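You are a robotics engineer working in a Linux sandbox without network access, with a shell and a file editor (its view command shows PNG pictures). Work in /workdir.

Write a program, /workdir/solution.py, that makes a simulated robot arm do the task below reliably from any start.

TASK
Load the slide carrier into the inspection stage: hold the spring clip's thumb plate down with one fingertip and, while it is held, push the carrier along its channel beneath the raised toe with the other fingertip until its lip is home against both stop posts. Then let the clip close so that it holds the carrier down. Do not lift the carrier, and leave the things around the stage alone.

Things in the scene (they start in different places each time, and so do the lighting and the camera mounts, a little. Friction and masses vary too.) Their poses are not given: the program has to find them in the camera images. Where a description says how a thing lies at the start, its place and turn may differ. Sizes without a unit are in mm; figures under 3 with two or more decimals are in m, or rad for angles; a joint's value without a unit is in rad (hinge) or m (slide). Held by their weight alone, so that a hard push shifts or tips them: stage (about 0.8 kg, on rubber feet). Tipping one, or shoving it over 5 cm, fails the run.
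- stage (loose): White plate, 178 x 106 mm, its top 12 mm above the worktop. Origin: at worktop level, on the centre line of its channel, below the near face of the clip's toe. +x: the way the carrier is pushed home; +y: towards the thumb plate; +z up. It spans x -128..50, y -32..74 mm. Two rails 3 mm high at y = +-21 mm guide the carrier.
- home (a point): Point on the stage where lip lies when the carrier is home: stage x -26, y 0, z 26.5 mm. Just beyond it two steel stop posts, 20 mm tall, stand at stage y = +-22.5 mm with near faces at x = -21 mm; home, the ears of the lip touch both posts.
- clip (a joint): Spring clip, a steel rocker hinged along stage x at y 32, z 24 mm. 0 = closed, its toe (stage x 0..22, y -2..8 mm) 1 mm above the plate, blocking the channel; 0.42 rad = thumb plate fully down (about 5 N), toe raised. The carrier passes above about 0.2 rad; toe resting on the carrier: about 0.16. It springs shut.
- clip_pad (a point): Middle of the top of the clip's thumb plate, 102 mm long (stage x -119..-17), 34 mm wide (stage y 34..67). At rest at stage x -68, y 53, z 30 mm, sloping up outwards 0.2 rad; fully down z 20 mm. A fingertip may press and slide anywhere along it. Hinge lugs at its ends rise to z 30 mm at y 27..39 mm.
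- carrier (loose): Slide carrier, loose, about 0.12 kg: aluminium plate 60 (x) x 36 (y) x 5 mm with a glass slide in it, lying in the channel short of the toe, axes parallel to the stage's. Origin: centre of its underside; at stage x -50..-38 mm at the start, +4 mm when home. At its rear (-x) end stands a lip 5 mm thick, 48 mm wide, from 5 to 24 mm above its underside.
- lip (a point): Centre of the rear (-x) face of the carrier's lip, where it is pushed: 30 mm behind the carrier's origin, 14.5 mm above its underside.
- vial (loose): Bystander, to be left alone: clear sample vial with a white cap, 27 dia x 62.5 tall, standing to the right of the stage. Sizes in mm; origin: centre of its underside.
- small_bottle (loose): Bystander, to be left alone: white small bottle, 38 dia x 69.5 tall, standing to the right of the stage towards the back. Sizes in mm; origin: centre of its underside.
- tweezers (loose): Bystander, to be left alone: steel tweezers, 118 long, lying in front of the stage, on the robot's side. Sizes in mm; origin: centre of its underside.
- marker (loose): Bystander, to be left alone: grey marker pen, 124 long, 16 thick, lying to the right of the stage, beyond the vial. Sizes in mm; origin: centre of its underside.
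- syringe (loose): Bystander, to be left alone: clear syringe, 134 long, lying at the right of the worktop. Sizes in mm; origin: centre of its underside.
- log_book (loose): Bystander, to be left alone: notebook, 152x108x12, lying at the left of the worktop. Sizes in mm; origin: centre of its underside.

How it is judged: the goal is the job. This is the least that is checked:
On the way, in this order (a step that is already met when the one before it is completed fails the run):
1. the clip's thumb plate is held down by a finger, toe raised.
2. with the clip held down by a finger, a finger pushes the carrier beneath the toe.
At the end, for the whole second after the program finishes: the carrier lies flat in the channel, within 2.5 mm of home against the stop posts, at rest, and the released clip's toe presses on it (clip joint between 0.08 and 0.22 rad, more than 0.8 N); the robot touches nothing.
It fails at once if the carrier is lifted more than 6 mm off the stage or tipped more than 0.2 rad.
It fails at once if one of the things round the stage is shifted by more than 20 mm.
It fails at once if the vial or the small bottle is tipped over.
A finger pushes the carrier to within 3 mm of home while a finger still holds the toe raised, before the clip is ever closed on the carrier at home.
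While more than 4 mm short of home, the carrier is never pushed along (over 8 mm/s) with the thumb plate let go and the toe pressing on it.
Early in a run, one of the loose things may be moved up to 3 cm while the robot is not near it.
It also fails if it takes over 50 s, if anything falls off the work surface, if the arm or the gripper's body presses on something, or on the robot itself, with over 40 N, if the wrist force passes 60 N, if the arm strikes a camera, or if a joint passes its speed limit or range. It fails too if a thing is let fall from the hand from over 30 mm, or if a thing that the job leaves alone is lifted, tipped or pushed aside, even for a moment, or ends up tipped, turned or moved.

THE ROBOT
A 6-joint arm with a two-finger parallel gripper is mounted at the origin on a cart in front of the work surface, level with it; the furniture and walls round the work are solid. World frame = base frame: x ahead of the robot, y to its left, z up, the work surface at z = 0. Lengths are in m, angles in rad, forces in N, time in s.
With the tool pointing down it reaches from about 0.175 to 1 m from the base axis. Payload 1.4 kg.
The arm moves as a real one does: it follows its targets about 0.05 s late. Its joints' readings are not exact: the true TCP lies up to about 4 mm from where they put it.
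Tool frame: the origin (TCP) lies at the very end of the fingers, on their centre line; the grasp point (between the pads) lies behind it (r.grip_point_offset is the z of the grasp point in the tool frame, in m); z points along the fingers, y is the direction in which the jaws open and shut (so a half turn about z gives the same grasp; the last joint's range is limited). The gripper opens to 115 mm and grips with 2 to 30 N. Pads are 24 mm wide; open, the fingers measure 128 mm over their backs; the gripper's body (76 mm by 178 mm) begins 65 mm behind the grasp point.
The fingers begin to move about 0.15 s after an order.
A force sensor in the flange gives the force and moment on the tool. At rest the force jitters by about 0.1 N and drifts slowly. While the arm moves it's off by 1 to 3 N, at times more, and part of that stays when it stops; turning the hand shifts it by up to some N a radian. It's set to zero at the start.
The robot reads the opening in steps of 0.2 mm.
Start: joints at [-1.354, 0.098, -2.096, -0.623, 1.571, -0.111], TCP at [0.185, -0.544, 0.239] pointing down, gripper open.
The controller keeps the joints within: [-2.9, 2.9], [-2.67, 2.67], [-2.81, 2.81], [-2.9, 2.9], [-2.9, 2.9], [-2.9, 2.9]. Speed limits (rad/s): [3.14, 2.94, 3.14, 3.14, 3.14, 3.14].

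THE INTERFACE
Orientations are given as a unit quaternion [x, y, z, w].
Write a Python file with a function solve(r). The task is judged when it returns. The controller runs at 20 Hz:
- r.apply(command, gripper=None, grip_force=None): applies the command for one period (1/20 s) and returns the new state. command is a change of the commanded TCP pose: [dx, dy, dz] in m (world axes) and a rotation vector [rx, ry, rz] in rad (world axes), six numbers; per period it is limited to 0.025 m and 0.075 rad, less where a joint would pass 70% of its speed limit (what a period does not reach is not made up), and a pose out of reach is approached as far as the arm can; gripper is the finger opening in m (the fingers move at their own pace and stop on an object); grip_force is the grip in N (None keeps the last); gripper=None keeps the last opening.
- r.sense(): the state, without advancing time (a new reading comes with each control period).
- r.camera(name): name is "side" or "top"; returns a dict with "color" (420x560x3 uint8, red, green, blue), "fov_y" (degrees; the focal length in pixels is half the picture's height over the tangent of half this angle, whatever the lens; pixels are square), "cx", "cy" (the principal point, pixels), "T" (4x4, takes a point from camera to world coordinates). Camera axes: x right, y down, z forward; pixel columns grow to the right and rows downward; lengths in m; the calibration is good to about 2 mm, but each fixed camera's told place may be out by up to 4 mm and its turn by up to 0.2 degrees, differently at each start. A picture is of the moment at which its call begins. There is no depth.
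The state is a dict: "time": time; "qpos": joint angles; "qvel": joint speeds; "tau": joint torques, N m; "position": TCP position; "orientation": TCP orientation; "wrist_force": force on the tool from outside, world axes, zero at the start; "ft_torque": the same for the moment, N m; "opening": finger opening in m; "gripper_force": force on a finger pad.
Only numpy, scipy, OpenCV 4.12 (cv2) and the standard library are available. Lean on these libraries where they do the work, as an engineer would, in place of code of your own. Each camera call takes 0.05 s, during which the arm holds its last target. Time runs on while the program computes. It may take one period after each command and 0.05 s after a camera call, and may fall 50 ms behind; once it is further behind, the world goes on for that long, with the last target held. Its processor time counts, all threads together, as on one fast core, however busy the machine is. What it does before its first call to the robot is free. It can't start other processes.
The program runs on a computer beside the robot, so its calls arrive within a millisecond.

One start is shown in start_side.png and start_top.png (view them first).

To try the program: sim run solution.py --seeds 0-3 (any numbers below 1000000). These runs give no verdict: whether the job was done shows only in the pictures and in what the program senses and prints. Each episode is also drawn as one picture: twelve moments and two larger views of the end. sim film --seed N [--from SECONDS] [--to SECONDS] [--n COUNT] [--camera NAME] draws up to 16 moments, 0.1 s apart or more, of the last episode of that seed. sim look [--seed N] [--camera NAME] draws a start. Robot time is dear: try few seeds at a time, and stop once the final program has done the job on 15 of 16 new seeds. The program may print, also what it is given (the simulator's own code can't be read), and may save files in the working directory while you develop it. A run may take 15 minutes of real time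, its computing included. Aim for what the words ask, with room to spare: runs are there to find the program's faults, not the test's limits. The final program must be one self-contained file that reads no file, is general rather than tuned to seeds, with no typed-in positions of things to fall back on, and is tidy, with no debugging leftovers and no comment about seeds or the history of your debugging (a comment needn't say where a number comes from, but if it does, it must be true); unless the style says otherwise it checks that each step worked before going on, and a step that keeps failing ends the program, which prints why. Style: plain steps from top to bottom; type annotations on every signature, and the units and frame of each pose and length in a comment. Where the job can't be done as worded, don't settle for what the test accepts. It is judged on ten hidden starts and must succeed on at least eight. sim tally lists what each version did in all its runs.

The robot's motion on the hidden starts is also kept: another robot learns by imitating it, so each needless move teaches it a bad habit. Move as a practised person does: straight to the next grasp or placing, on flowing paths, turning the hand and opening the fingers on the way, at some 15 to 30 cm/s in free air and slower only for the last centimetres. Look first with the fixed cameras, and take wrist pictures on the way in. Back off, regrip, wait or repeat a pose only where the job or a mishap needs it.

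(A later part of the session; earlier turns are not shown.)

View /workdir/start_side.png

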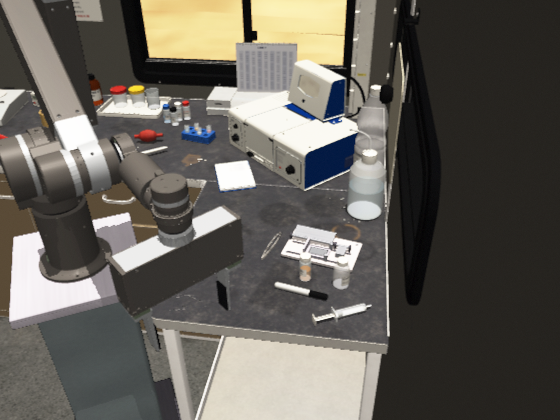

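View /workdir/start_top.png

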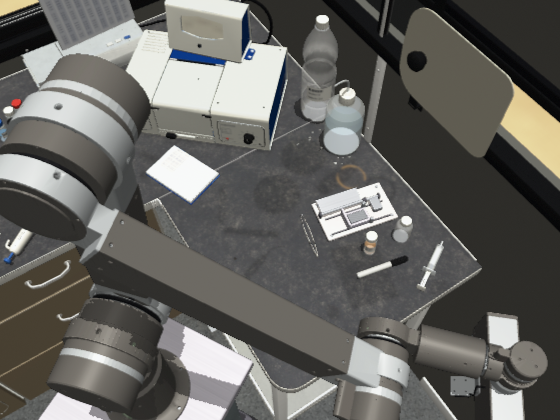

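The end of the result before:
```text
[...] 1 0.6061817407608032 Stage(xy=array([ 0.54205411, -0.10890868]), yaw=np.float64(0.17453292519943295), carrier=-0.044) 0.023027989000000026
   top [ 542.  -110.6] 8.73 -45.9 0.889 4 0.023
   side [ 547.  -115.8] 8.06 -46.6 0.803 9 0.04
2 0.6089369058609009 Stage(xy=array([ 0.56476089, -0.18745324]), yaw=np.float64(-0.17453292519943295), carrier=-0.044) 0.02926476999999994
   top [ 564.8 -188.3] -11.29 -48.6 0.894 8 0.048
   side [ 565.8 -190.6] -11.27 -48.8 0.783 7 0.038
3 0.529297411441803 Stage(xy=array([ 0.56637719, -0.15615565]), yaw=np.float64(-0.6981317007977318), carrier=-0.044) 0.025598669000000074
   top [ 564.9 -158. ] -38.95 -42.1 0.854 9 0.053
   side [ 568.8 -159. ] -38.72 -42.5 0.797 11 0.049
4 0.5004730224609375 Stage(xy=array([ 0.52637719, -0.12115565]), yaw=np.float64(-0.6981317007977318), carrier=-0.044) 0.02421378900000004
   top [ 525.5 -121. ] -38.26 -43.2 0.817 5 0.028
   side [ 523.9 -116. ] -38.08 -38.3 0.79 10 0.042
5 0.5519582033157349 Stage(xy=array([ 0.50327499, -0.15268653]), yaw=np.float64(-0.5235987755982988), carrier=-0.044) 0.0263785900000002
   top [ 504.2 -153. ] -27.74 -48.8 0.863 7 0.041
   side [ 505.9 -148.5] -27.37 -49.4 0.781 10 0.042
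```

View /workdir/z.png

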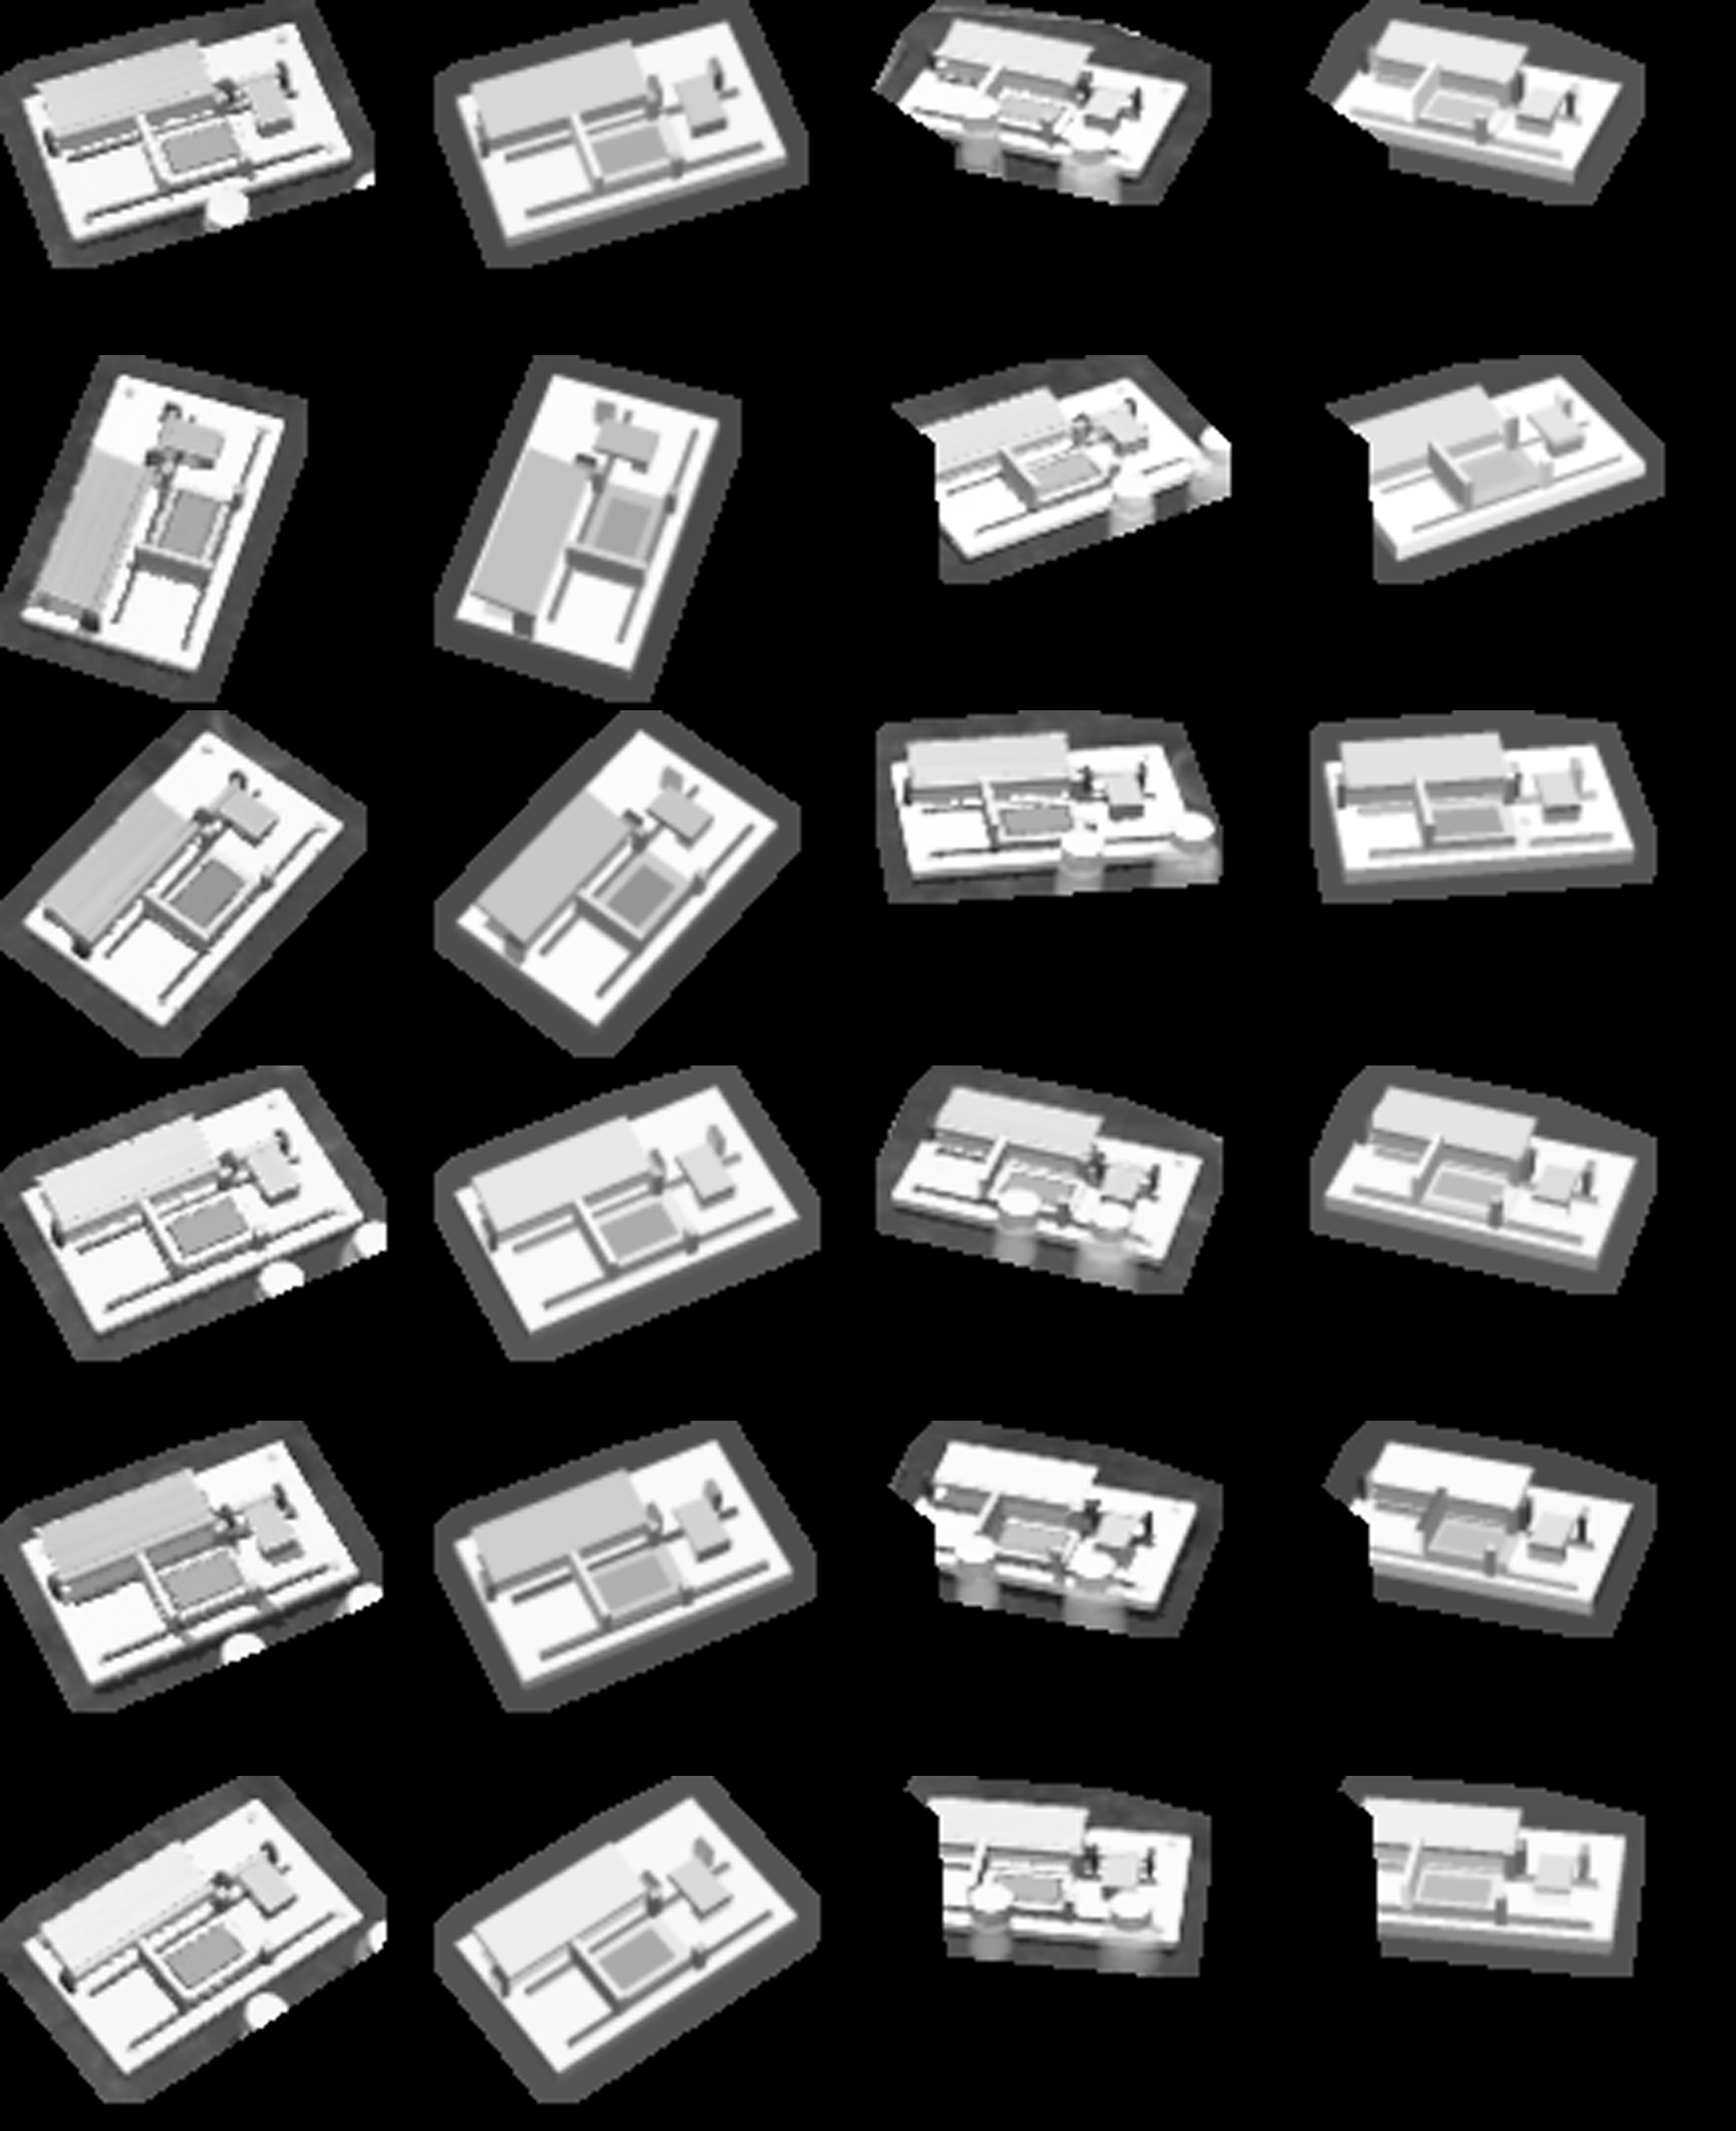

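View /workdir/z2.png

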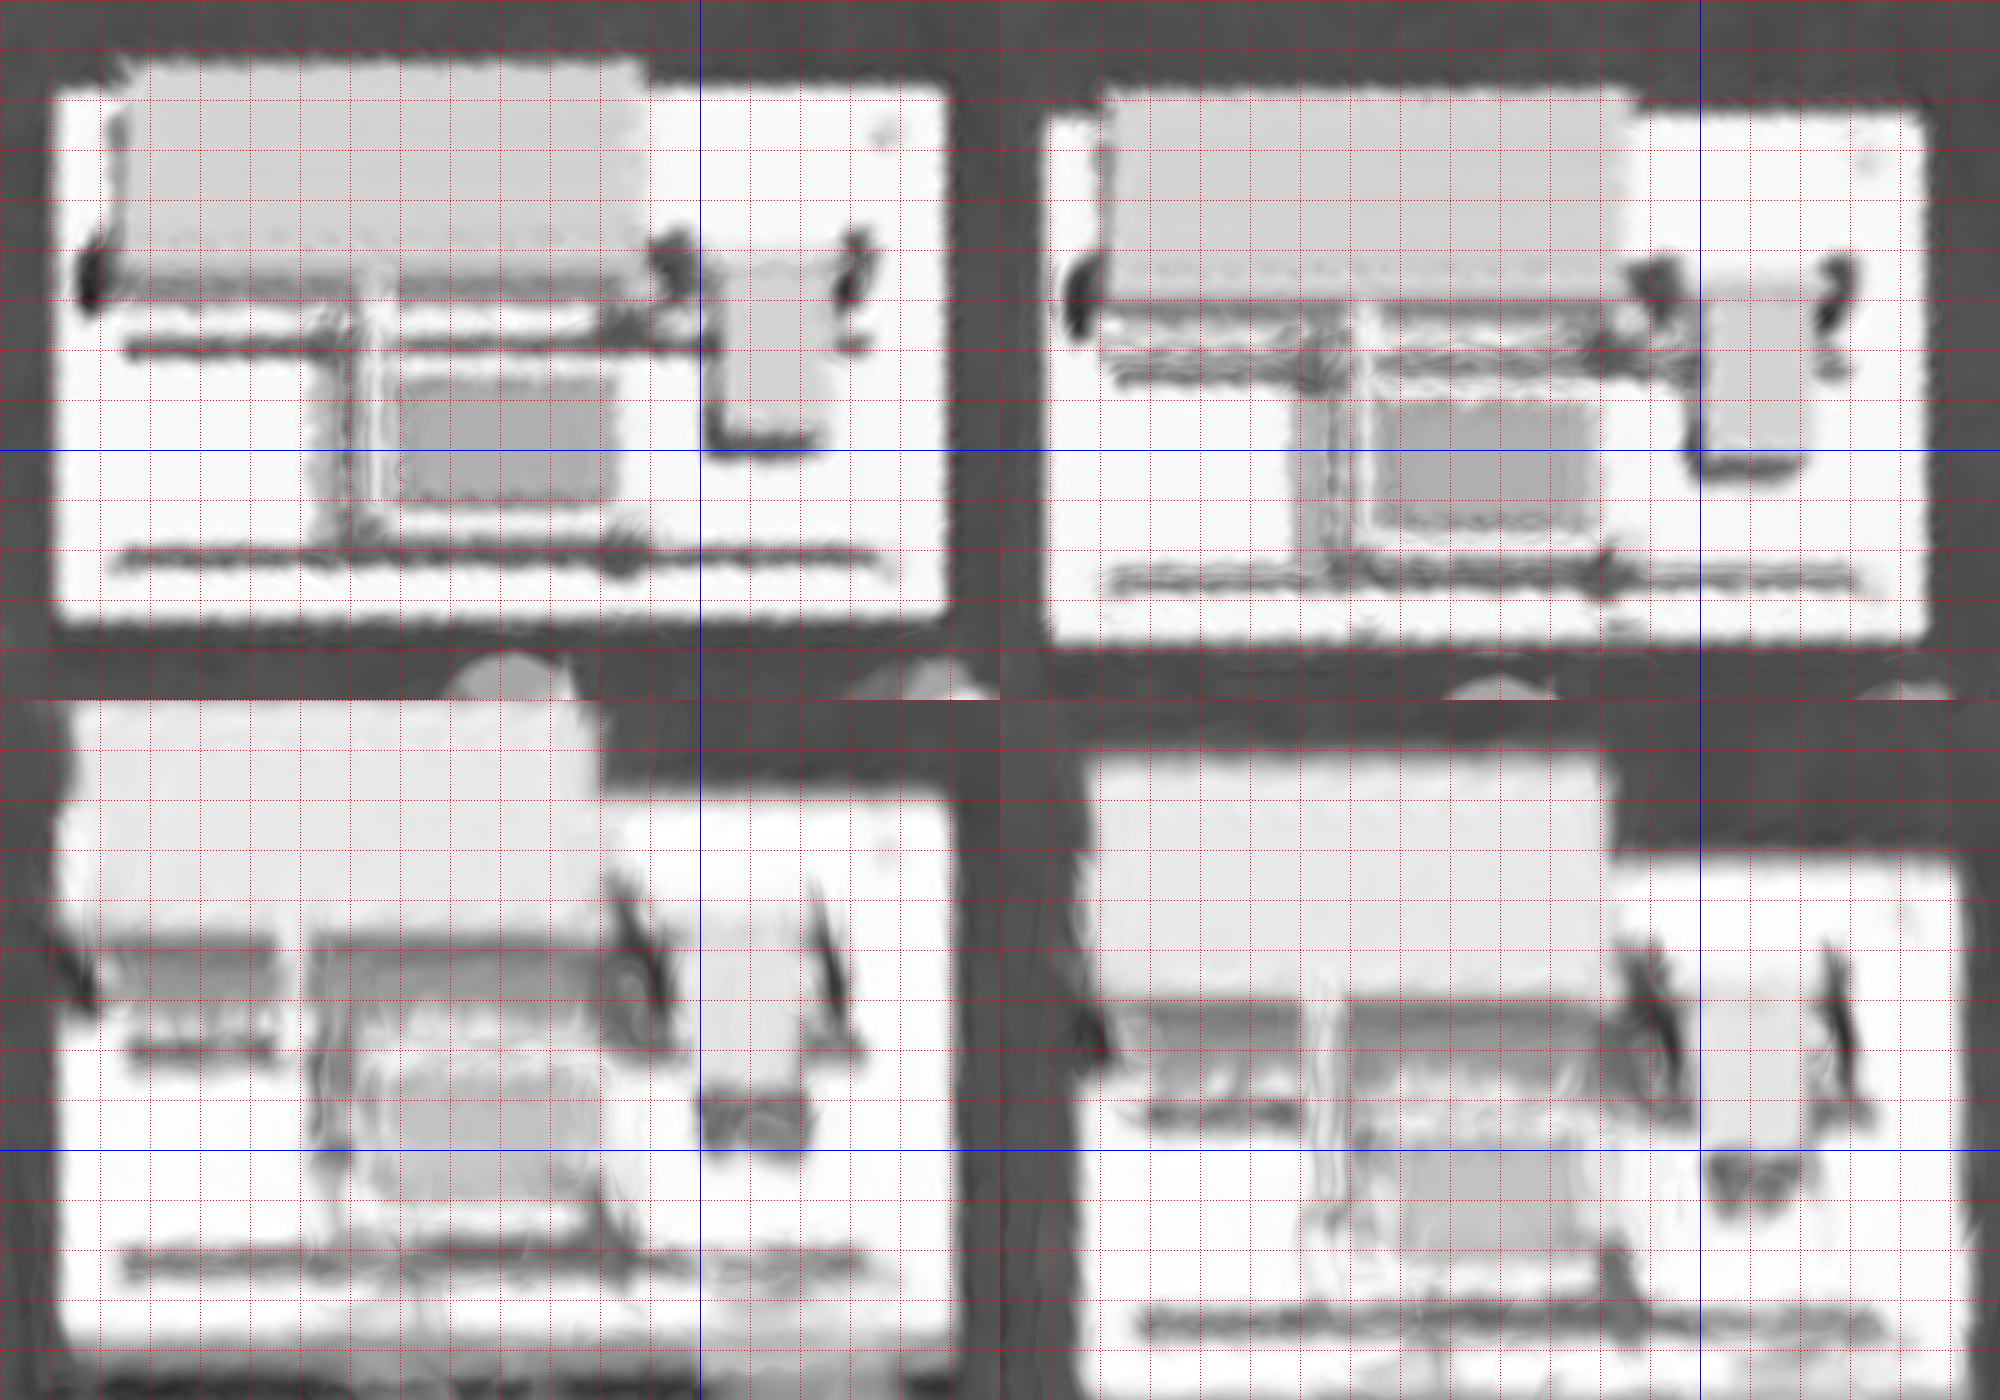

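```bash
cd /workdir; python3 - <<'E'
s=open('vision.py').read()
for a,b in [('-32, 74, 2, 12','-32, 74, 5, 12'),('-112, 38, 19, 23','-115, 34, 19.5, 22.5'),('-112, 38, -23, -19','-115, 34, -22.5, -19.5'),('-21, 21, -12, 12','-19, 25, -12, 12'),('-15, -10, 27','-12, -7, 27'),('0, 22, -2, 32, 22, 25','0, 22, -2, 35, 22, 25')]:
    assert a in s; s=s.replace(a,b)
open('vision.py','w').write(s)
E
python3 t.py | grep -v Stage
cat > exp.py <<'E'

PERIOD=0.05
class Arm:
    def __init__(s,r):
        s.r=r;s.state=r.sense();s.target=s.state['position'].copy();s.turn=Rotation.from_quat(s.state['orientation'])
    def step(s,d,rv=np.zeros(3)):
        s.target=s.target+d;s.turn=Rotation.from_rotvec(rv)*s.turn
        s.state=s.r.apply(np.r_[d,rv],gripper=0.051,grip_force=30)
def solve(r):
    a=Arm(r);top=r.camera('top');side=r.camera('side')
    t=fit_stage(top,search_stage(top)[1],a.state)[0];s=fit_stage(side,t,a.state)[0]
    st=Stage(.6*t.xy+.4*s.xy,t.yaw,t.carrier);r.note('stage',(st.xy,st.yaw,st.carrier));print(t,s)
    goal=st.to_world(np.array([st.carrier-.052,.0285,.048]));R=Rotation.from_euler('xz',[np.pi,st.yaw]);v=0;k=0
    while (dist:=np.linalg.norm(off:=goal-a.target))>1e-4:
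        v=min(v+.035,.28,np.sqrt(.03**2+2*.4*dist));d=off*[1,1,.45];d*=v*PERIOD/np.linalg.norm(d)
        if dist<v*PERIOD:d=off
        a.step(d,(R*a.turn.inv()).as_rotvec()*min(1,1.5*v*PERIOD/dist));k+=1
        if k in(20,30,38,44): r.camera('side')
    for _ in range(3):a.step(np.array([0,0,-.0015]))
    f0=a.state['wrist_force']
    F=lambda:(a.state['wrist_force']-f0)@st.axes
    P=lambda:st.from_world(a.state['position'])
    while F()[2]<9 and a.target[2]>.012:a.step(np.array([0,0,-.00075]))
    for _ in range(5):a.step(np.zeros(3))
    for _ in range(15):a.step(np.array([0,0,np.clip((F()[2]-6)*1e-4,0,3e-4)]))
    while P()[0]<-.054 and F()[0]>-12:a.step(st.axes[:,0]*.002)
    fx=F()[0]
    while P()[0]<-.028 and F()[0]>fx-4:a.step(st.axes[:,0]*.0006)
    for _ in range(4):a.step(np.zeros(3))
    r.camera('side');r.camera('top')
    for _ in range(4):a.step(-st.axes[:,0]*.001)
    for _ in range(8):a.step(np.array([0,0,.0015]))
    for _ in range(12):a.step(np.array([0,0,.006]))
    r.camera('side');r.camera('top')
E
cat > wrap.py <<'E'

import pickle as _p, os as _o
_solve=solve
class _R:
    def __init__(s,r): s.r=r;s.log=[];s.pics=[];s.notes={};s.grip_point_offset=r.grip_point_offset;s.log.append((np.zeros(6),r.sense()))
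    def note(s,k,v): s.notes[k]=v
    def sense(s): return s.r.sense()
    def apply(s,c,**k):
        st=s.r.apply(c,**k);s.log.append((np.array(c),st));return st
    def camera(s,n):
        st=s.r.sense();v=s.r.camera(n);s.pics.append((n,v,st));s.log.append((np.zeros(6),s.r.sense()));return v
def solve(r):
    q=_R(r)
    if 'press_thumb_plate' in globals():
        f=globals()['press_thumb_plate']
        def g(arm,st,*a):
            q.note('stage',(st.xy,st.yaw,st.carrier));return f(arm,st,*a)
        globals()['press_thumb_plate']=g
    try:_solve(q)
    finally:
        n='runs/%08d.pkl'%int(abs(q.pics[0][1]['T'][0,3])*1e8);print('log',n)
        _p.dump(dict(log=q.log,pics=q.pics,notes=q.notes),open(n,'wb'))
E
cat > pl.py <<'E'
import sys,pickle
from vision import *
np.set_printoptions(suppress=True,precision=1,floatmode='fixed',linewidth=200)
d=pickle.load(open(sys.argv[1],'rb'));st=Stage(*d['notes']['stage']);c=d['log'][0][1]['position'].copy();pp=c.copy()
for cmd,s in d['log']:
    c+=cmd[:3];print('%.2f'%s['time'],st.from_world(c)*1e3,st.from_world(s['position'])*1e3,'v%.0f'%(np.linalg.norm(s['position']-pp)*2e4),s['wrist_force']@st.axes,s['ft_torque']@st.axes*100,'%.1f %.1f'%(s['opening']*1e3,s['gripper_force']));pp=s['position']
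E
mkdir -p runs; cat vision.py exp.py wrap.py > dev.py; sim run dev.py --seeds 0; python3 pl.py runs/*.pkl; ls pics
```

```text
   top [562.6 -38.3] -42.31 -40.1 0.87 6 0.03
   side [556.2 -39.6] -42.39 -41.0 0.805 10 0.038
   top [ 542.2 -110.5] 8.72 -46.0 0.895 4 0.022
   side [ 547.5 -117.8] 8.26 -46.6 0.825 11 0.046
   top [ 564.9 -188.2] -11.31 -48.7 0.901 7 0.04
   side [ 566.1 -190.3] -11.37 -49.1 0.792 7 0.03
   top [ 565.5 -157.7] -38.87 -42.6 0.865 6 0.031
   side [ 569.  -158.8] -38.72 -42.8 0.81 10 0.042
   top [ 525.5 -121.1] -38.22 -43.3 0.831 5 0.029
   side [ 523.8 -116. ] -38.0 -38.1 0.795 10 0.041
   top [ 504.5 -152.7] -27.67 -49.1 0.874 5 0.029
   side [ 506.1 -148.5] -27.4 -49.7 0.79 9 0.036
seed 0: ran (11.39 s, 0.09 s of it while the program computed)
  peaks (forces smoothed over 0.04 s; joint_speed as a share of its limit): {'wrist_N': 19.9, 'joint_speed': 0.21}
  printed:
    Stage(xy=array([ 0.56262041, -0.03827726]), yaw=np.float64(-0.7385727436531138), carrier=np.float64(-0.04013505233824253)) Stage(xy=array([ 0.55623197, -0.03963102]), yaw=np.float64(-0.7398044428688274), carrier=np.float64(-0.04099758819490672))
    log runs/10711212.pkl
seed 0 drawn, picture: /workdir/pics/film_7_0.png
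1 run
0.00 [  62.5 -625.8  237.3] [  62.5 -625.8  237.3] v0 [0.0 0.0 0.0] [ 0.0 -0.0  0.0] 115.0 0.0
0.05 [  62.5 -625.8  237.3] [  62.5 -625.8  237.3] v0 [-0.0 -0.1  0.0] [-0.3 -0.2 -0.2] 115.0 0.0
0.10 [  62.5 -625.8  237.3] [  62.5 -625.8  237.3] v0 [ 0.1 -0.1  0.1] [-0.0  1.2 -0.2] 115.0 0.0
0.24 [  62.1 -624.1  237.1] [  62.5 -625.7  237.3] v1 [-0.0 -0.4  0.1] [-2.7 -0.7  0.5] 115.0 0.0
0.29 [  61.3 -620.7  236.6] [  62.3 -624.6  237.1] v22 [ 0.9 -1.2 -0.3] [-6.3 -2.4 -0.3] 115.0 0.0
0.34 [  60.1 -615.7  236.0] [  61.9 -621.7  236.7] v61 [-0.6 -1.4  0.2] [-8.8 -1.5 -1.2] 115.0 0.0
0.39 [  58.5 -608.9  235.1] [  60.7 -616.5  236.0] v107 [-0.6 -1.8  0.9] [-5.7 -0.3  0.6] 111.7 0.0
0.44 [  56.5 -600.5  234.0] [  58.8 -609.2  235.0] v151 [ 0.1 -1.5  0.3] [-6.1 -0.8 -0.8] 105.3 0.0
0.49 [  54.1 -590.3  232.6] [  56.5 -600.1  233.9] v189 [-0.5 -0.5  0.1] [-5.3  1.0  0.3] 97.9 0.0
0.54 [  51.3 -578.5  231.0] [  53.9 -589.4  232.6] v221 [-0.7 -1.7 -1.4] [-7.0  0.3  0.1] 90.1 0.0
0.59 [  48.1 -565.0  229.2] [  51.0 -577.2  231.2] v252 [-1.7 -1.5 -1.5] [-5.2  0.9  0.2] 82.3 0.0
0.64 [  44.9 -551.5  227.4] [  47.7 -563.7  229.5] v281 [-1.7 -0.0  0.5] [-2.6  2.0 -0.8] 74.3 0.0
0.69 [  41.7 -538.0  225.5] [  44.2 -549.7  227.6] v292 [-2.1 -1.1 -0.2] [-3.4  3.8 -0.2] 66.4 0.0
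0.74 [  38.5 -524.5  223.6] [  40.7 -535.7  225.7] v289 [-1.8 -2.2 -0.5] [-2.0  3.8  0.4] 58.4 0.0
0.79 [  35.4 -511.0  221.6] [  37.4 -522.1  223.9] v283 [-1.8 -0.6 -0.8] [-0.9  3.7  0.7] 53.6 0.0
0.84 [  32.2 -497.5  219.7] [  34.2 -508.6  222.1] v280 [-0.5 -1.6 -0.3] [-3.8  3.6 -0.9] 51.9 0.0
0.89 [  29.0 -484.0  217.7] [  31.1 -495.1  220.2] v279 [-1.0 -1.6 -1.7] [-3.3  4.8  1.6] 51.3 0.0
0.94 [  25.8 -470.5  215.7] [  27.9 -481.7  218.3] v279 [-0.5 -2.5 -0.8] [-4.1  2.8 -0.2] 51.2 0.0
0.99 [  22.6 -457.1  213.7] [  24.8 -468.2  216.3] v279 [-1.4 -0.4 -0.8] [-1.8  3.4  1.0] 51.0 0.0
1.04 [  19.4 -443.6  211.6] [  21.5 -454.8  214.3] v279 [-1.9 -0.7  0.5] [-4.1  6.5  1.1] 51.0 0.0
1.09 [  16.2 -430.1  209.5] [  18.3 -441.4  212.2] v280 [-1.6 -1.4 -0.1] [-5.4  4.6  0.1] 51.0 0.0
1.14 [  13.1 -416.6  207.4] [  15.1 -427.9  210.1] v279 [-1.6 -0.7 -0.2] [-5.8  4.8 -0.4] 51.0 0.0
1.19 [   9.9 -403.2  205.2] [  11.9 -414.5  208.0] v279 [-1.3 -1.1 -0.3] [-3.0  4.9  1.6] 51.0 0.0
1.24 [   9.9 -403.2  205.2] [   8.7 -402.8  205.9] v246 [-3.2  1.7 -0.6] [16.7 10.3  1.4] 51.0 0.0
1.29 [   6.7 -389.7  203.0] [   7.0 -397.6  204.8] v112 [-2.0 -4.5 -0.1] [-19.0   7.0   0.1] 51.0 0.0
1.34 [   3.5 -376.3  200.7] [   6.5 -388.7  204.3] v179 [-1.6 -2.9 -1.0] [-14.8   1.7  -0.4] 51.0 0.0
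1.39 [   0.3 -362.8  198.5] [   4.4 -376.1  202.6] v258 [-2.2 -1.1 -0.8] [-5.9  4.6  0.7] 51.0 0.0
1.44 [  -2.8 -349.4  196.1] [   0.8 -362.2  200.0] v290 [-0.6 -2.2 -0.3] [-3.7  3.8 -0.4] 51.0 0.0
1.49 [  -6.0 -336.0  193.8] [  -3.1 -348.4  197.2] v294 [-1.9 -0.8 -0.2] [-4.3  6.4  1.0] 51.0 0.0
1.54 [  -9.2 -322.6  191.3] [  -6.7 -334.7  194.6] v287 [-2.8 -1.5 -0.5] [-6.5  7.5  0.7] 51.0 0.0
1.59 [ -12.3 -309.1  188.9] [ -10.0 -321.2  192.2] v282 [-3.1 -1.2  0.3] [-4.4  8.3  0.8] 51.0 0.0
1.64 [ -15.5 -295.7  186.4] [ -13.1 -307.8  189.9] v279 [-1.2 -1.1  1.4] [-5.1  6.3 -0.1] 51.0 0.0
1.69 [ -18.7 -282.3  183.8] [ -16.0 -294.4  187.9] v278 [-2.0 -2.6 -0.9] [-8.3  8.4  1.4] 51.0 0.0
1.74 [ -21.8 -269.0  181.2] [ -19.0 -281.0  185.7] v278 [-1.8 -1.0 -0.0] [-3.4  6.6  0.9] 51.0 0.0
1.79 [ -21.8 -269.0  181.2] [ -22.0 -269.5  183.3] v242 [-3.7  1.1 -0.9] [16.0 12.6  1.8] 51.0 0.0
1.84 [ -25.0 -255.6  178.5] [ -23.6 -264.5  181.6] v111 [-2.2 -4.3 -0.6] [-22.6   8.5   1.8] 51.0 0.0
1.89 [ -28.2 -242.2  175.7] [ -24.9 -255.1  180.5] v191 [-1.2 -2.1  0.3] [-14.0   5.3   0.7] 51.0 0.0
1.94 [ -31.3 -228.9  172.9] [ -27.2 -242.2  178.6] v266 [-1.2 -1.4 -0.2] [-7.6  7.2  0.2] 51.0 0.0
1.99 [ -34.5 -215.6  170.0] [ -30.5 -228.5  175.6] v288 [-2.4 -1.7 -0.3] [-7.5  7.8  0.6] 51.0 0.0
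2.04 [ -37.6 -202.3  167.0] [ -34.1 -214.9  172.3] v289 [-1.9 -1.3 -0.8] [-7.3  8.9  0.8] 51.0 0.0
2.09 [ -40.7 -189.0  163.9] [ -37.6 -201.4  169.0] v286 [-2.4 -2.1 -0.6] [-6.7  8.9  0.9] 51.0 0.0
2.14 [ -43.9 -175.7  160.7] [ -41.2 -188.1  165.4] v285 [-3.6 -2.0 -0.2] [-8.2  9.4  1.7] 51.0 0.0
2.19 [ -47.0 -162.5  157.4] [ -44.7 -174.9  161.9] v282 [-2.9 -3.0 -0.3] [-8.3  8.2  0.7] 51.0 0.0
2.24 [ -47.0 -162.5  157.4] [ -47.6 -163.6  158.6] v242 [-3.0  0.5 -0.1] [15.2 14.6  2.7] 51.0 0.0
2.29 [ -50.1 -149.2  154.0] [ -49.1 -158.8  156.3] v111 [-2.8 -4.1 -0.4] [-23.5   7.4   2.1] 51.0 0.0
2.34 [ -53.2 -136.1  150.5] [ -50.7 -149.4  154.9] v193 [-2.3 -2.7 -0.5] [-16.4   7.4   2.1] 51.0 0.0
2.39 [ -56.4 -122.9  146.8] [ -53.0 -136.5  152.7] v266 [-2.5 -3.6 -0.6] [-9.7  9.3  1.4] 51.0 0.0
2.44 [ -59.5 -109.8  142.9] [ -56.0 -122.9  149.2] v286 [-3.3 -1.8 -1.1] [-8.1  9.0  1.5] 51.0 0.0
2.49 [-62.5 -96.8 138.9] [ -59.3 -109.5  145.0] v288 [-3.1 -3.6 -1.3] [-10.4   8.4   1.6] 51.0 0.0
2.54 [-65.6 -83.8 134.7] [-62.5 -96.3 140.6] v286 [-3.9 -4.0 -0.1] [-8.2  8.8  1.6] 51.0 0.0
2.59 [-65.6 -83.8 134.7] [-65.4 -85.2 136.1] v247 [-4.1  0.0 -0.8] [13.5 16.2  1.6] 51.0 0.0
2.64 [-68.7 -70.9 130.2] [-66.9 -80.5 133.0] v116 [-1.8 -4.5 -0.7] [-21.7   3.1   0.9] 51.0 0.0
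2.69 [-71.7 -58.1 125.4] [-68.8 -71.5 130.9] v190 [-3.0 -4.6 -0.2] [-19.5   9.5   1.4] 51.0 0.0
2.74 [-74.7 -45.4 120.3] [-71.2 -58.9 127.8] v264 [-3.4 -2.1 -1.0] [-11.1  10.8   1.2] 51.0 0.0
2.79 [-77.6 -32.9 114.8] [-74.0 -45.6 123.1] v286 [-2.8 -2.2 -0.5] [-8.9  9.7  1.2] 51.0 0.0
2.84 [-80.5 -20.9 108.9] [-76.8 -32.7 117.3] v289 [-2.6 -3.1 -0.1] [-9.5 10.2  1.9] 51.0 0.0
2.89 [-83.0 -10.0 102.9] [-79.6 -20.6 110.9] v280 [-2.1 -3.4  0.6] [-7.0 10.6  1.8] 51.0 0.0
2.94 [-85.3  -0.3  96.7] [-82.3  -9.6 104.3] v261 [-2.5 -1.1  0.1] [-4.8  8.8  2.4] 51.0 0.0
2.99 [-87.3   8.1  90.3] [-84.7   0.0  97.7] v239 [-2.5 -3.6 -0.3] [-6.4 11.6  2.0] 51.0 0.0
3.04 [-89.0  15.2  83.7] [-86.7   8.4  91.1] v216 [-3.3 -2.1  1.0] [-3.3 11.6  2.1] 51.0 0.0
3.09 [-90.3  20.8  76.9] [-88.3  15.4  84.5] v195 [-4.0 -1.5  0.3] [-7.3 11.6  3.0] 51.0 0.0
3.14 [-91.3  24.8  70.2] [-89.6  20.9  77.8] v175 [-2.6 -3.1  0.1] [-9.1  9.9  1.2] 51.0 0.0
3.19 [-91.8  27.2  63.8] [-90.4  24.7  71.0] v157 [-2.5 -3.0  0.3] [-5.3  9.9  2.1] 51.0 0.0
3.24 [-92.1  28.2  58.0] [-91.0  26.9  64.4] v140 [-2.6 -2.5  0.3] [-5.3  9.4  1.5] 51.0 0.0
3.29 [-92.1  28.5  53.3] [-91.5  27.6  58.2] v124 [-3.1 -2.6 -0.5] [-6.6 10.3  2.2] 51.0 0.0
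3.34 [-92.1  28.5  49.7] [-91.9  27.4  53.0] v105 [-2.7 -3.4 -0.8] [-11.4  11.1   2.2] 51.0 0.0
3.39 [-92.1  28.5  48.0] [-92.1  27.1  49.3] v76 [-3.1 -3.2 -0.2] [-9.0 10.7  3.8] 51.0 0.0
3.44 [-92.1  28.5  46.5] [-92.3  27.0  47.2] v41 [-3.4 -3.1 -0.4] [-10.1  12.8   1.7] 51.0 0.0
3.49 [-92.1  28.5  45.0] [-92.0  27.2  46.6] v14 [-4.0 -2.9  0.1] [-9.3 14.1  2.4] 51.0 0.0
3.54 [-92.1  28.5  43.5] [-91.5  27.6  46.4] v14 [-3.6 -2.8 -0.2] [-7.6 12.7  3.8] 51.0 0.0
3.59 [-92.1  28.5  42.8] [-91.1  28.0  46.0] v14 [-3.9 -2.7 -0.1] [-8.5 12.6  3.0] 51.0 0.0
3.64 [-92.1  28.5  42.0] [-91.0  28.1  45.2] v16 [-3.1 -3.3 -0.9] [-10.8  11.2   1.6] 51.0 0.0
3.69 [-92.1  28.5  41.3] [-91.0  28.1  44.3] v16 [-3.2 -3.0 -0.4] [-9.3 11.9  2.5] 51.0 0.0
3.74 [-92.1  28.5  40.5] [-91.0  28.1  43.5] v17 [-3.4 -3.2 -0.4] [-10.2  12.0   2.3] 51.0 0.0
3.79 [-92.1  28.5  39.8] [-91.0  28.1  42.6] v18 [-2.9 -3.0 -0.1] [-9.9 11.1  2.0] 51.0 0.0
3.84 [-92.1  28.5  39.0] [-91.1  28.0  41.6] v19 [-2.9 -3.1 -0.1] [-9.4 10.0  1.9] 51.0 0.0
3.89 [-92.1  28.5  38.3] [-91.2  28.0  40.7] v20 [-2.9 -2.9 -0.3] [-9.9  9.6  1.7] 51.0 0.0
3.94 [-92.1  28.5  37.5] [-91.2  27.9  39.7] v19 [-3.6 -2.9 -0.5] [-9.1 12.1  2.1] 51.0 0.0
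3.99 [-92.1  28.5  36.8] [-91.2  27.9  38.8] v18 [-3.7 -2.5  0.4] [-8.4 11.9  2.5] 51.0 0.0
4.04 [-92.1  28.5  36.0] [-91.3  27.9  38.0] v17 [-3.5 -2.5  0.3] [-7.8 12.5  3.1] 51.0 0.0
4.09 [-92.1  28.5  35.3] [-91.3  27.9  37.2] v16 [-3.6 -2.4  0.0] [-7.9 12.2  2.7] 51.0 0.0
4.14 [-92.1  28.5  34.5] [-91.3  27.9  36.4] v16 [-3.0 -3.1 -0.1] [-7.4 11.6  3.3] 51.0 0.0
4.19 [-92.1  28.5  33.8] [-91.3  27.9  35.6] v15 [-3.2 -2.8 -0.0] [-7.0 11.5  2.8] 51.0 0.0
4.24 [-92.1  28.5  33.0] [-91.3  27.9  34.9] v15 [-2.8 -2.7  0.5] [-6.8 10.0  2.7] 51.0 0.0
4.29 [-92.1  28.5  32.3] [-91.3  27.9  34.1] v15 [-3.1 -2.5 -0.3] [-7.8  9.8  3.2] 51.0 0.0
4.34 [-92.1  28.5  31.5] [-91.3  27.9  33.4] v15 [-3.1 -3.0 -0.7] [-9.4 12.1  2.6] 51.0 0.0
4.39 [-92.1  28.5  30.8] [-91.4  28.0  32.6] v15 [-3.2 -3.0 -0.6] [-11.0  11.4   2.0] 51.0 0.0
4.44 [-92.1  28.5  30.0] [-91.3  28.1  32.0] v13 [-3.7 -2.9  1.2] [-5.1 25.4  4.7] 51.0 0.8
4.49 [-92.1  28.5  29.3] [-91.3  28.2  31.3] v14 [-4.0 -2.4  1.4] [ 1.3 25.3  4.7] 51.0 0.9
4.54 [-92.1  28.5  28.5] [-91.3  28.3  30.6] v14 [-4.0 -2.3  2.1] [ 8.2 28.0  5.0] 51.0 1.0
4.59 [-92.1  28.5  27.8] [-91.3  28.4  29.9] v14 [-3.8 -1.8  1.9] [14.1 29.6  5.1] 51.0 1.0
4.64 [-92.1  28.5  27.0] [-91.3  28.5  29.2] v14 [-3.9 -1.8  2.3] [19.8 31.9  5.3] 51.0 1.1
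4.69 [-92.1  28.5  26.3] [-91.3  28.6  28.5] v15 [-4.4 -1.7  2.6] [29.3 34.4  4.8] 51.0 1.1
4.74 [-92.1  28.5  25.5] [-91.3  28.6  27.7] v15 [-4.4 -1.1  2.7] [37.7 35.2  6.3] 51.0 1.2
4.79 [-92.1  28.5  24.8] [-91.3  28.7  27.0] v15 [-4.5 -0.9  2.4] [44.8 36.4  5.2] 51.0 1.3
4.84 [-92.1  28.5  24.0] [-91.3  28.7  26.2] v15 [-4.1 -0.7  2.9] [40.6 27.1  4.6] 51.0 1.4
4.89 [-92.1  28.5  23.2] [-91.3  28.7  25.5] v15 [-3.9 -0.4  2.6] [44.2 27.8  5.2] 51.0 1.5
4.94 [-92.1  28.5  22.5] [-91.3  28.7  24.7] v15 [-4.0 -0.0  3.0] [47.1 27.1  5.7] 51.0 1.6
4.99 [-92.1  28.5  21.7] [-91.3  28.6  24.0] v15 [-3.5 -0.3  3.0] [50.0 26.4  4.7] 51.0 1.7
5.04 [-92.1  28.5  21.0] [-91.3  28.6  23.2] v15 [-3.6 -0.7  3.1] [51.0 23.1  4.7] 51.0 1.7
5.09 [-92.1  28.5  20.2] [-91.3  28.5  22.4] v16 [-3.7 -0.3  3.0] [49.7 20.8  3.6] 51.0 1.8
5.14 [-92.1  28.5  19.5] [-91.3  28.5  21.6] v16 [-3.6 -1.1  2.7] [45.8 17.4  3.6] 51.0 1.9
5.19 [-92.1  28.5  18.7] [-91.3  28.4  20.8] v16 [-3.0 -1.8  3.9] [38.6 14.8  1.7] 51.0 1.9
5.24 [-92.1  28.5  18.0] [-91.3  28.3  20.1] v16 [-2.9 -1.7  4.1] [31.4  9.8  2.0] 51.0 2.0
5.29 [-92.1  28.5  17.2] [-91.2  28.4  19.5] v11 [-6.2 -4.1 11.7] [ 7.1 72.7 11.0] 51.0 5.5
5.34 [-92.1  28.5  17.2] [-91.1  28.6  19.1] v8 [-9.0 -6.4 17.3] [-24.8 123.0  17.9] 51.0 8.1
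5.39 [-92.1  28.5  17.2] [-91.1  28.6  19.1] v2 [-10.0  -7.1  18.3] [-34.9 137.0  20.5] 51.0 8.5
5.44 [-92.1  28.5  17.2] [-91.1  28.6  19.1] v0 [-10.2  -7.2  18.5] [-35.0 136.2  20.6] 51.0 8.5
5.49 [-92.1  28.5  17.2] [-91.1  28.6  19.1] v0 [-9.6 -6.9 18.4] [-33.6 136.5  20.8] 51.0 8.5
5.54 [-92.1  28.5  17.2] [-91.1  28.6  19.1] v0 [-9.6 -7.1 17.9] [-34.2 136.6  20.2] 51.0 8.5
5.59 [-92.1  28.5  17.5] [-91.1  28.6  19.1] v0 [-10.2  -7.3  18.0] [-34.6 136.3  21.1] 51.0 8.4
5.64 [-92.1  28.5  17.8] [-91.1  28.6  19.2] v2 [-9.9 -6.9 16.3] [-37.5 135.8  21.0] 51.0 7.6
5.69 [-92.1  28.5  18.1] [-91.1  28.6  19.3] v3 [-8.5 -6.1 14.3] [-25.2 112.7  17.4] 51.0 6.7
5.74 [-92.1  28.5  18.4] [-91.2  28.5  19.5] v4 [-6.9 -4.7 11.8] [-15.7  89.1  14.7] 51.0 5.5
5.79 [-92.1  28.5  18.8] [-91.2  28.5  19.7] v4 [-5.5 -4.1  9.3] [-4.6 65.5  9.8] 51.0 4.3
5.84 [-92.1  28.5  19.1] [-91.2  28.4  19.8] v3 [-4.6 -2.8  6.7] [ 9.1 48.1  8.3] 51.0 3.4
5.89 [-92.1  28.5  19.1] [-91.3  28.4  19.9] v3 [-4.2 -2.3  4.9] [18.5 32.0  5.4] 51.0 2.5
5.94 [-92.1  28.5  19.1] [-91.3  28.3  20.0] v1 [-3.7 -1.7  3.8] [22.0 25.0  3.6] 51.0 2.2
5.99 [-92.1  28.5  19.1] [-91.3  28.3  20.0] v0 [-3.8 -1.3  3.8] [24.1 22.1  3.7] 51.0 2.3
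6.04 [-92.1  28.5  19.1] [-91.3  28.3  20.0] v0 [-3.2 -1.6  4.4] [26.2 18.9  3.3] 51.0 2.4
6.09 [-92.1  28.5  19.1] [-91.3  28.3  20.0] v0 [-3.0 -1.4  4.0] [27.7 15.8  2.6] 51.0 2.3
6.14 [-92.1  28.5  19.1] [-91.3  28.3  20.0] v1 [-3.0 -1.2  3.5] [30.2  9.8  3.1] 51.0 2.0
6.19 [-92.1  28.5  19.1] [-91.3  28.3  20.1] v2 [-2.9 -1.2  2.9] [31.7  9.6  2.5] 51.0 2.0
6.24 [-92.1  28.5  19.1] [-91.3  28.3  20.2] v2 [-3.5 -0.9  3.0] [31.6 14.5  3.3] 51.0 2.0
6.29 [-92.1  28.5  19.1] [-91.3  28.3  20.3] v2 [-3.0 -1.2  3.1] [35.6 15.7  3.6] 51.0 2.0
6.34 [-90.1  28.5  19.1] [-91.3  28.3  20.3] v1 [-3.7  0.0  3.0] [49.9 24.8  4.2] 51.0 2.0
6.39 [-88.1  28.5  19.1] [-90.9  28.1  20.1] v10 [-6.5 -0.3  3.2] [51.7 80.7 12.3] 51.0 2.0
6.44 [-86.1  28.5  19.1] [-89.3  27.8  20.1] v32 [-8.5 -1.3  3.8] [ 33.4 103.5  15.9] 51.0 2.4
6.49 [-84.1  28.5  19.1] [-86.8  27.7  20.3] v49 [-7.8 -2.2  3.3] [19.2 89.4 14.3] 51.0 2.0
6.54 [-82.1  28.5  19.1] [-84.2  27.8  20.5] v52 [-7.4 -2.7  3.7] [15.3 87.1 14.3] 51.0 2.0
6.59 [-80.1  28.5  19.1] [-81.8  27.9  20.5] v49 [-7.6 -2.2  3.3] [16.7 88.1 14.0] 51.0 2.0
6.64 [-78.1  28.5  19.1] [-79.5  28.0  20.4] v45 [-7.5 -1.9  4.1] [17.8 91.6 13.2] 51.0 2.1
6.69 [-76.1  28.5  19.1] [-77.4  28.0  20.4] v43 [-7.4 -1.0  3.9] [19.7 93.5 13.0] 51.0 2.1
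6.74 [-74.1  28.5  19.1] [-75.3  28.0  20.3] v41 [-8.1 -1.8  3.9] [19.0 93.9 13.1] 51.0 2.1
6.79 [-72.1  28.5  19.1] [-73.3  27.9  20.3] v41 [-8.1 -2.2  3.7] [18.7 95.0 14.0] 51.0 2.1
6.84 [-70.1  28.5  19.1] [-71.3  27.9  20.3] v41 [-7.9 -1.9  3.5] [17.4 94.4 13.2] 51.0 2.1
6.89 [-68.1  28.5  19.1] [-69.3  27.9  20.3] v41 [-7.8 -1.8  4.7] [19.8 94.2 14.0] 51.0 2.1
6.94 [-66.1  28.5  19.1] [-67.2  27.9  20.3] v41 [-7.9 -1.9  4.0] [19.0 93.8 14.1] 51.0 2.1
6.99 [-64.1  28.5  19.1] [-65.2  27.9  20.3] v40 [-7.6 -1.8  3.6] [17.5 93.5 13.6] 51.0 2.1
7.04 [-62.1  28.5  19.1] [-63.2  27.9  20.3] v40 [-7.6 -2.2  3.6] [17.6 91.7 13.3] 51.0 2.1
7.09 [-60.1  28.5  19.1] [-61.2  28.0  20.3] v40 [-8.5 -2.0  3.6] [17.9 94.0 14.7] 51.0 2.1
7.14 [-58.1  28.5  19.1] [-59.2  28.0  20.3] v40 [-8.1 -1.6  4.4] [19.7 93.1 14.5] 51.0 2.1
7.19 [-56.1  28.5  19.1] [-57.1  28.0  20.3] v40 [-7.7 -1.3  3.8] [20.3 93.5 13.5] 51.0 2.1
7.24 [-54.1  28.5  19.1] [-55.1  28.0  20.3] v40 [-7.4 -1.0  2.6] [20.8 90.8 13.6] 51.0 2.1
7.29 [-52.1  28.5  19.1] [-53.1  28.0  20.3] v40 [-7.7 -2.1  2.8] [17.5 90.4 13.1] 51.0 2.1
7.34 [-51.5  28.5  19.1] [-51.2  28.0  20.4] v38 [-6.4 -2.4  3.2] [13.6 87.5 12.6] 51.0 2.0
7.39 [-50.9  28.5  19.1] [-50.1  28.1  20.4] v23 [-7.1 -2.3  3.8] [12.9 87.6 12.6] 51.0 2.0
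7.44 [-50.3  28.5  19.1] [-49.6  28.1  20.4] v9 [-7.4 -1.8  3.3] [22.4 90.3 11.8] 51.0 2.1
7.49 [-49.7  28.5  19.1] [-49.4  28.0  20.4] v4 [-7.5 -1.2  3.7] [30.1 96.0 14.0] 51.0 2.1
7.54 [-49.1  28.5  19.1] [-49.1  28.0  20.4] v6 [-7.9 -0.5  3.7] [28.9 96.8 13.7] 51.0 2.1
7.59 [-48.5  28.5  19.1] [-48.7  28.0  20.3] v9 [-7.6 -1.3  3.4] [23.2 96.9 13.4] 51.0 2.1
7.64 [-47.9  28.5  19.1] [-48.1  28.0  20.4] v12 [-7.2 -1.3  3.3] [19.2 90.2 14.1] 51.0 2.1
7.69 [-47.3  28.5  19.1] [-47.4  28.0  20.4] v14 [-7.4 -1.1  3.3] [19.3 89.8 13.5] 51.0 2.1
7.74 [-46.7  28.5  19.1] [-46.7  28.0  20.4] v14 [-7.6 -1.3  3.2] [19.9 91.5 13.9] 51.0 2.1
7.79 [-46.1  28.5  19.1] [-46.0  28.0  20.4] v13 [-7.6 -1.0  3.0] [19.0 91.3 14.8] 51.0 2.1
7.84 [-45.5  28.5  19.1] [-45.4  28.0  20.4] v13 [-7.3 -1.3  3.6] [19.2 90.8 14.5] 51.0 2.1
7.89 [-44.9  28.5  19.1] [-44.8  28.0  20.4] v12 [-7.2 -1.2  3.7] [20.3 90.8 13.8] 51.0 2.1
7.94 [-44.3  28.5  19.1] [-44.2  28.0  20.4] v12 [-7.6 -1.4  3.5] [19.0 91.9 13.6] 51.0 2.1
7.99 [-43.7  28.5  19.1] [-43.6  28.0  20.4] v12 [-7.3 -2.1  3.4] [18.5 90.5 12.8] 51.0 2.1
8.04 [-43.1  28.5  19.1] [-43.0  28.0  20.4] v12 [-7.7 -1.4  3.5] [20.1 90.4 13.2] 51.0 2.1
8.09 [-42.5  28.5  19.1] [-42.4  28.0  20.4] v12 [-7.7 -1.2  3.8] [19.9 91.5 14.1] 51.0 2.1
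8.14 [-41.9  28.5  19.1] [-41.8  28.0  20.4] v12 [-7.6 -1.6  3.9] [19.7 92.0 14.0] 51.0 2.1
8.19 [-41.3  28.5  19.1] [-41.2  28.0  20.4] v12 [-7.5 -1.4  3.9] [19.1 90.0 13.6] 51.0 2.1
8.24 [-40.7  28.5  19.1] [-40.6  28.0  20.4] v12 [-7.6 -2.0  4.1] [17.4 90.6 13.0] 51.0 2.1
8.29 [-40.1  28.5  19.1] [-39.9  28.0  20.4] v12 [-7.6 -1.9  3.7] [16.5 91.5 13.7] 51.0 2.1
8.34 [-39.5  28.5  19.1] [-39.3  28.0  20.4] v12 [-7.7 -2.4  4.7] [16.7 92.7 13.4] 51.0 2.1
8.39 [-38.9  28.5  19.1] [-38.7  28.0  20.4] v12 [-7.6 -2.6  4.1] [16.9 91.8 14.0] 51.0 2.1
8.44 [-38.3  28.5  19.1] [-38.2  28.0  20.4] v12 [-8.4 -2.8  4.4] [ 13.4 100.7  11.3] 51.0 2.4
8.49 [-37.7  28.5  19.1] [-38.0  28.0  20.2] v4 [-14.8  -4.0  11.8] [-42.7 217.8  -9.3] 51.0 5.7
8.54 [-37.7  28.5  19.1] [-37.8  28.1  20.2] v6 [-12.0  -3.3   9.1] [-23.9 167.4  -7.9] 51.0 4.9
8.59 [-37.7  28.5  19.1] [-37.6  28.1  20.3] v2 [-11.7  -3.3   7.7] [-18.0 159.5  -6.4] 51.0 4.7
8.64 [-37.7  28.5  19.1] [-37.6  28.1  20.3] v0 [-11.8  -3.4   7.7] [-15.6 158.2  -6.4] 51.0 4.7
8.69 [-37.7  28.5  19.1] [-37.6  28.1  20.3] v0 [-11.8  -3.2   7.9] [-15.2 158.3  -6.4] 51.0 4.7
8.74 [-37.7  28.5  19.1] [-37.6  28.1  20.3] v0 [-11.6  -3.5   7.9] [-17.0 158.0  -6.4] 51.0 4.7
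8.79 [-37.7  28.5  19.1] [-37.6  28.1  20.3] v0 [-11.6  -3.2   7.7] [-16.2 157.8  -6.7] 51.0 4.7
8.84 [-38.7  28.5  19.1] [-37.6  28.1  20.3] v0 [-11.5  -3.2   7.9] [-14.9 158.1  -6.2] 51.0 4.7
8.89 [-39.7  28.5  19.1] [-37.7  28.0  20.3] v1 [-8.5 -1.9  6.7] [ 11.9 101.3  -0.9] 51.0 3.5
8.94 [-40.7  28.5  19.1] [-37.8  28.0  20.4] v2 [-4.1 -1.4  3.4] [33.4 29.1  5.2] 51.0 2.0
8.99 [-41.7  28.5  19.1] [-37.9  28.0  20.6] v5 [-1.2 -1.2  3.9] [ 38.4 -25.1  -2.5] 51.0 2.0
9.04 [-41.7  28.5  20.6] [-38.1  28.0  21.0] v10 [ 0.7 -1.3  3.0] [ 39.3 -63.7  -9.0] 51.0 1.9
9.09 [-41.7  28.5  22.1] [-38.5  28.0  22.0] v21 [-0.1 -1.2  3.2] [ 45.1 -50.3  -6.5] 51.0 1.8
9.14 [-41.7  28.5  23.6] [-38.9  27.8  23.4] v31 [-0.0 -0.6  2.9] [ 38.4 -46.7  -7.1] 51.0 1.7
9.19 [-41.7  28.5  25.1] [-39.3  27.7  25.2] v37 [ 0.5 -2.3  2.8] [ 20.6 -45.5  -8.0] 51.0 1.5
9.24 [-41.7  28.5  26.6] [-39.6  27.6  27.0] v36 [-0.7 -2.6  2.1] [  4.2 -36.0  -5.6] 51.0 1.2
9.29 [-41.7  28.5  28.1] [-40.6  27.4  28.1] v30 [-2.5 -2.6 -0.8] [-9.1 10.6  2.3] 51.0 0.0
9.34 [-41.7  28.5  29.6] [-41.6  27.0  29.0] v28 [-2.7 -2.1 -0.7] [-8.1 10.9  2.1] 51.0 0.0
9.39 [-41.7  28.5  31.1] [-42.0  26.9  30.3] v26 [-3.4 -2.7 -0.7] [-8.7 11.1  2.7] 51.0 0.0
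9.44 [-41.7  28.5  37.1] [-42.3  26.9  31.9] v32 [-3.5 -2.8 -0.6] [-9.4 10.2  2.7] 51.0 0.0
9.49 [-41.7  28.5  43.1] [-43.0  26.4  35.3] v71 [-3.3 -3.1 -1.7] [-9.4  9.1  1.4] 51.0 0.0
9.54 [-41.7  28.5  49.1] [-43.0  26.4  41.5] v123 [-2.8 -2.9 -2.0] [-10.6  10.8   1.9] 51.0 0.0
9.59 [-41.7  28.5  55.1] [-42.4  26.9  49.0] v151 [-2.1 -2.3  0.3] [-8.2 11.0  2.6] 51.0 0.0
9.64 [-41.7  28.5  61.1] [-41.9  27.4  56.4] v148 [-0.9 -3.0  0.2] [-10.3   8.2   1.9] 51.0 0.0
9.69 [-41.7  28.5  67.1] [-41.6  27.6  63.2] v136 [-2.2 -2.6 -0.7] [-9.5  8.9  1.7] 51.0 0.0
9.74 [-41.7  28.5  73.1] [-41.5  27.7  69.4] v125 [-3.1 -2.8 -0.5] [-8.3  9.8  1.8] 51.0 0.0
9.79 [-41.7  28.5  79.1] [-41.7  27.5  75.3] v118 [-3.6 -2.9 -0.5] [-9.2 10.2  1.7] 51.0 0.0
9.84 [-41.7  28.5  85.1] [-42.0  27.3  81.0] v114 [-2.9 -2.5  0.3] [-7.6 10.1  1.5] 51.0 0.0
9.89 [-41.7  28.5  91.1] [-42.3  27.1  86.7] v114 [-3.5 -4.0 -0.4] [-11.6  10.6   2.3] 51.0 0.0
9.94 [-41.7  28.5  97.1] [-42.5  26.9  92.5] v116 [-3.4 -2.6 -1.1] [-10.0   9.2   2.4] 51.0 0.0
9.99 [-41.7  28.5 103.1] [-42.5  26.9  98.4] v119 [-4.3 -2.9 -1.3] [-11.7  11.1   2.8] 51.0 0.0
10.04 [-41.7  28.5 103.1] [-42.1  27.3 104.3] v119 [-4.1 -2.4 -0.0] [-10.2  13.1   2.6] 51.0 0.0
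10.09 [-41.7  28.5 103.1] [-40.8  28.3 108.0] v81 [-2.9 -2.0  1.4] [-5.2  9.6  2.4] 51.0 0.0
film_7_0.png
look_1.png
look_2.png
```

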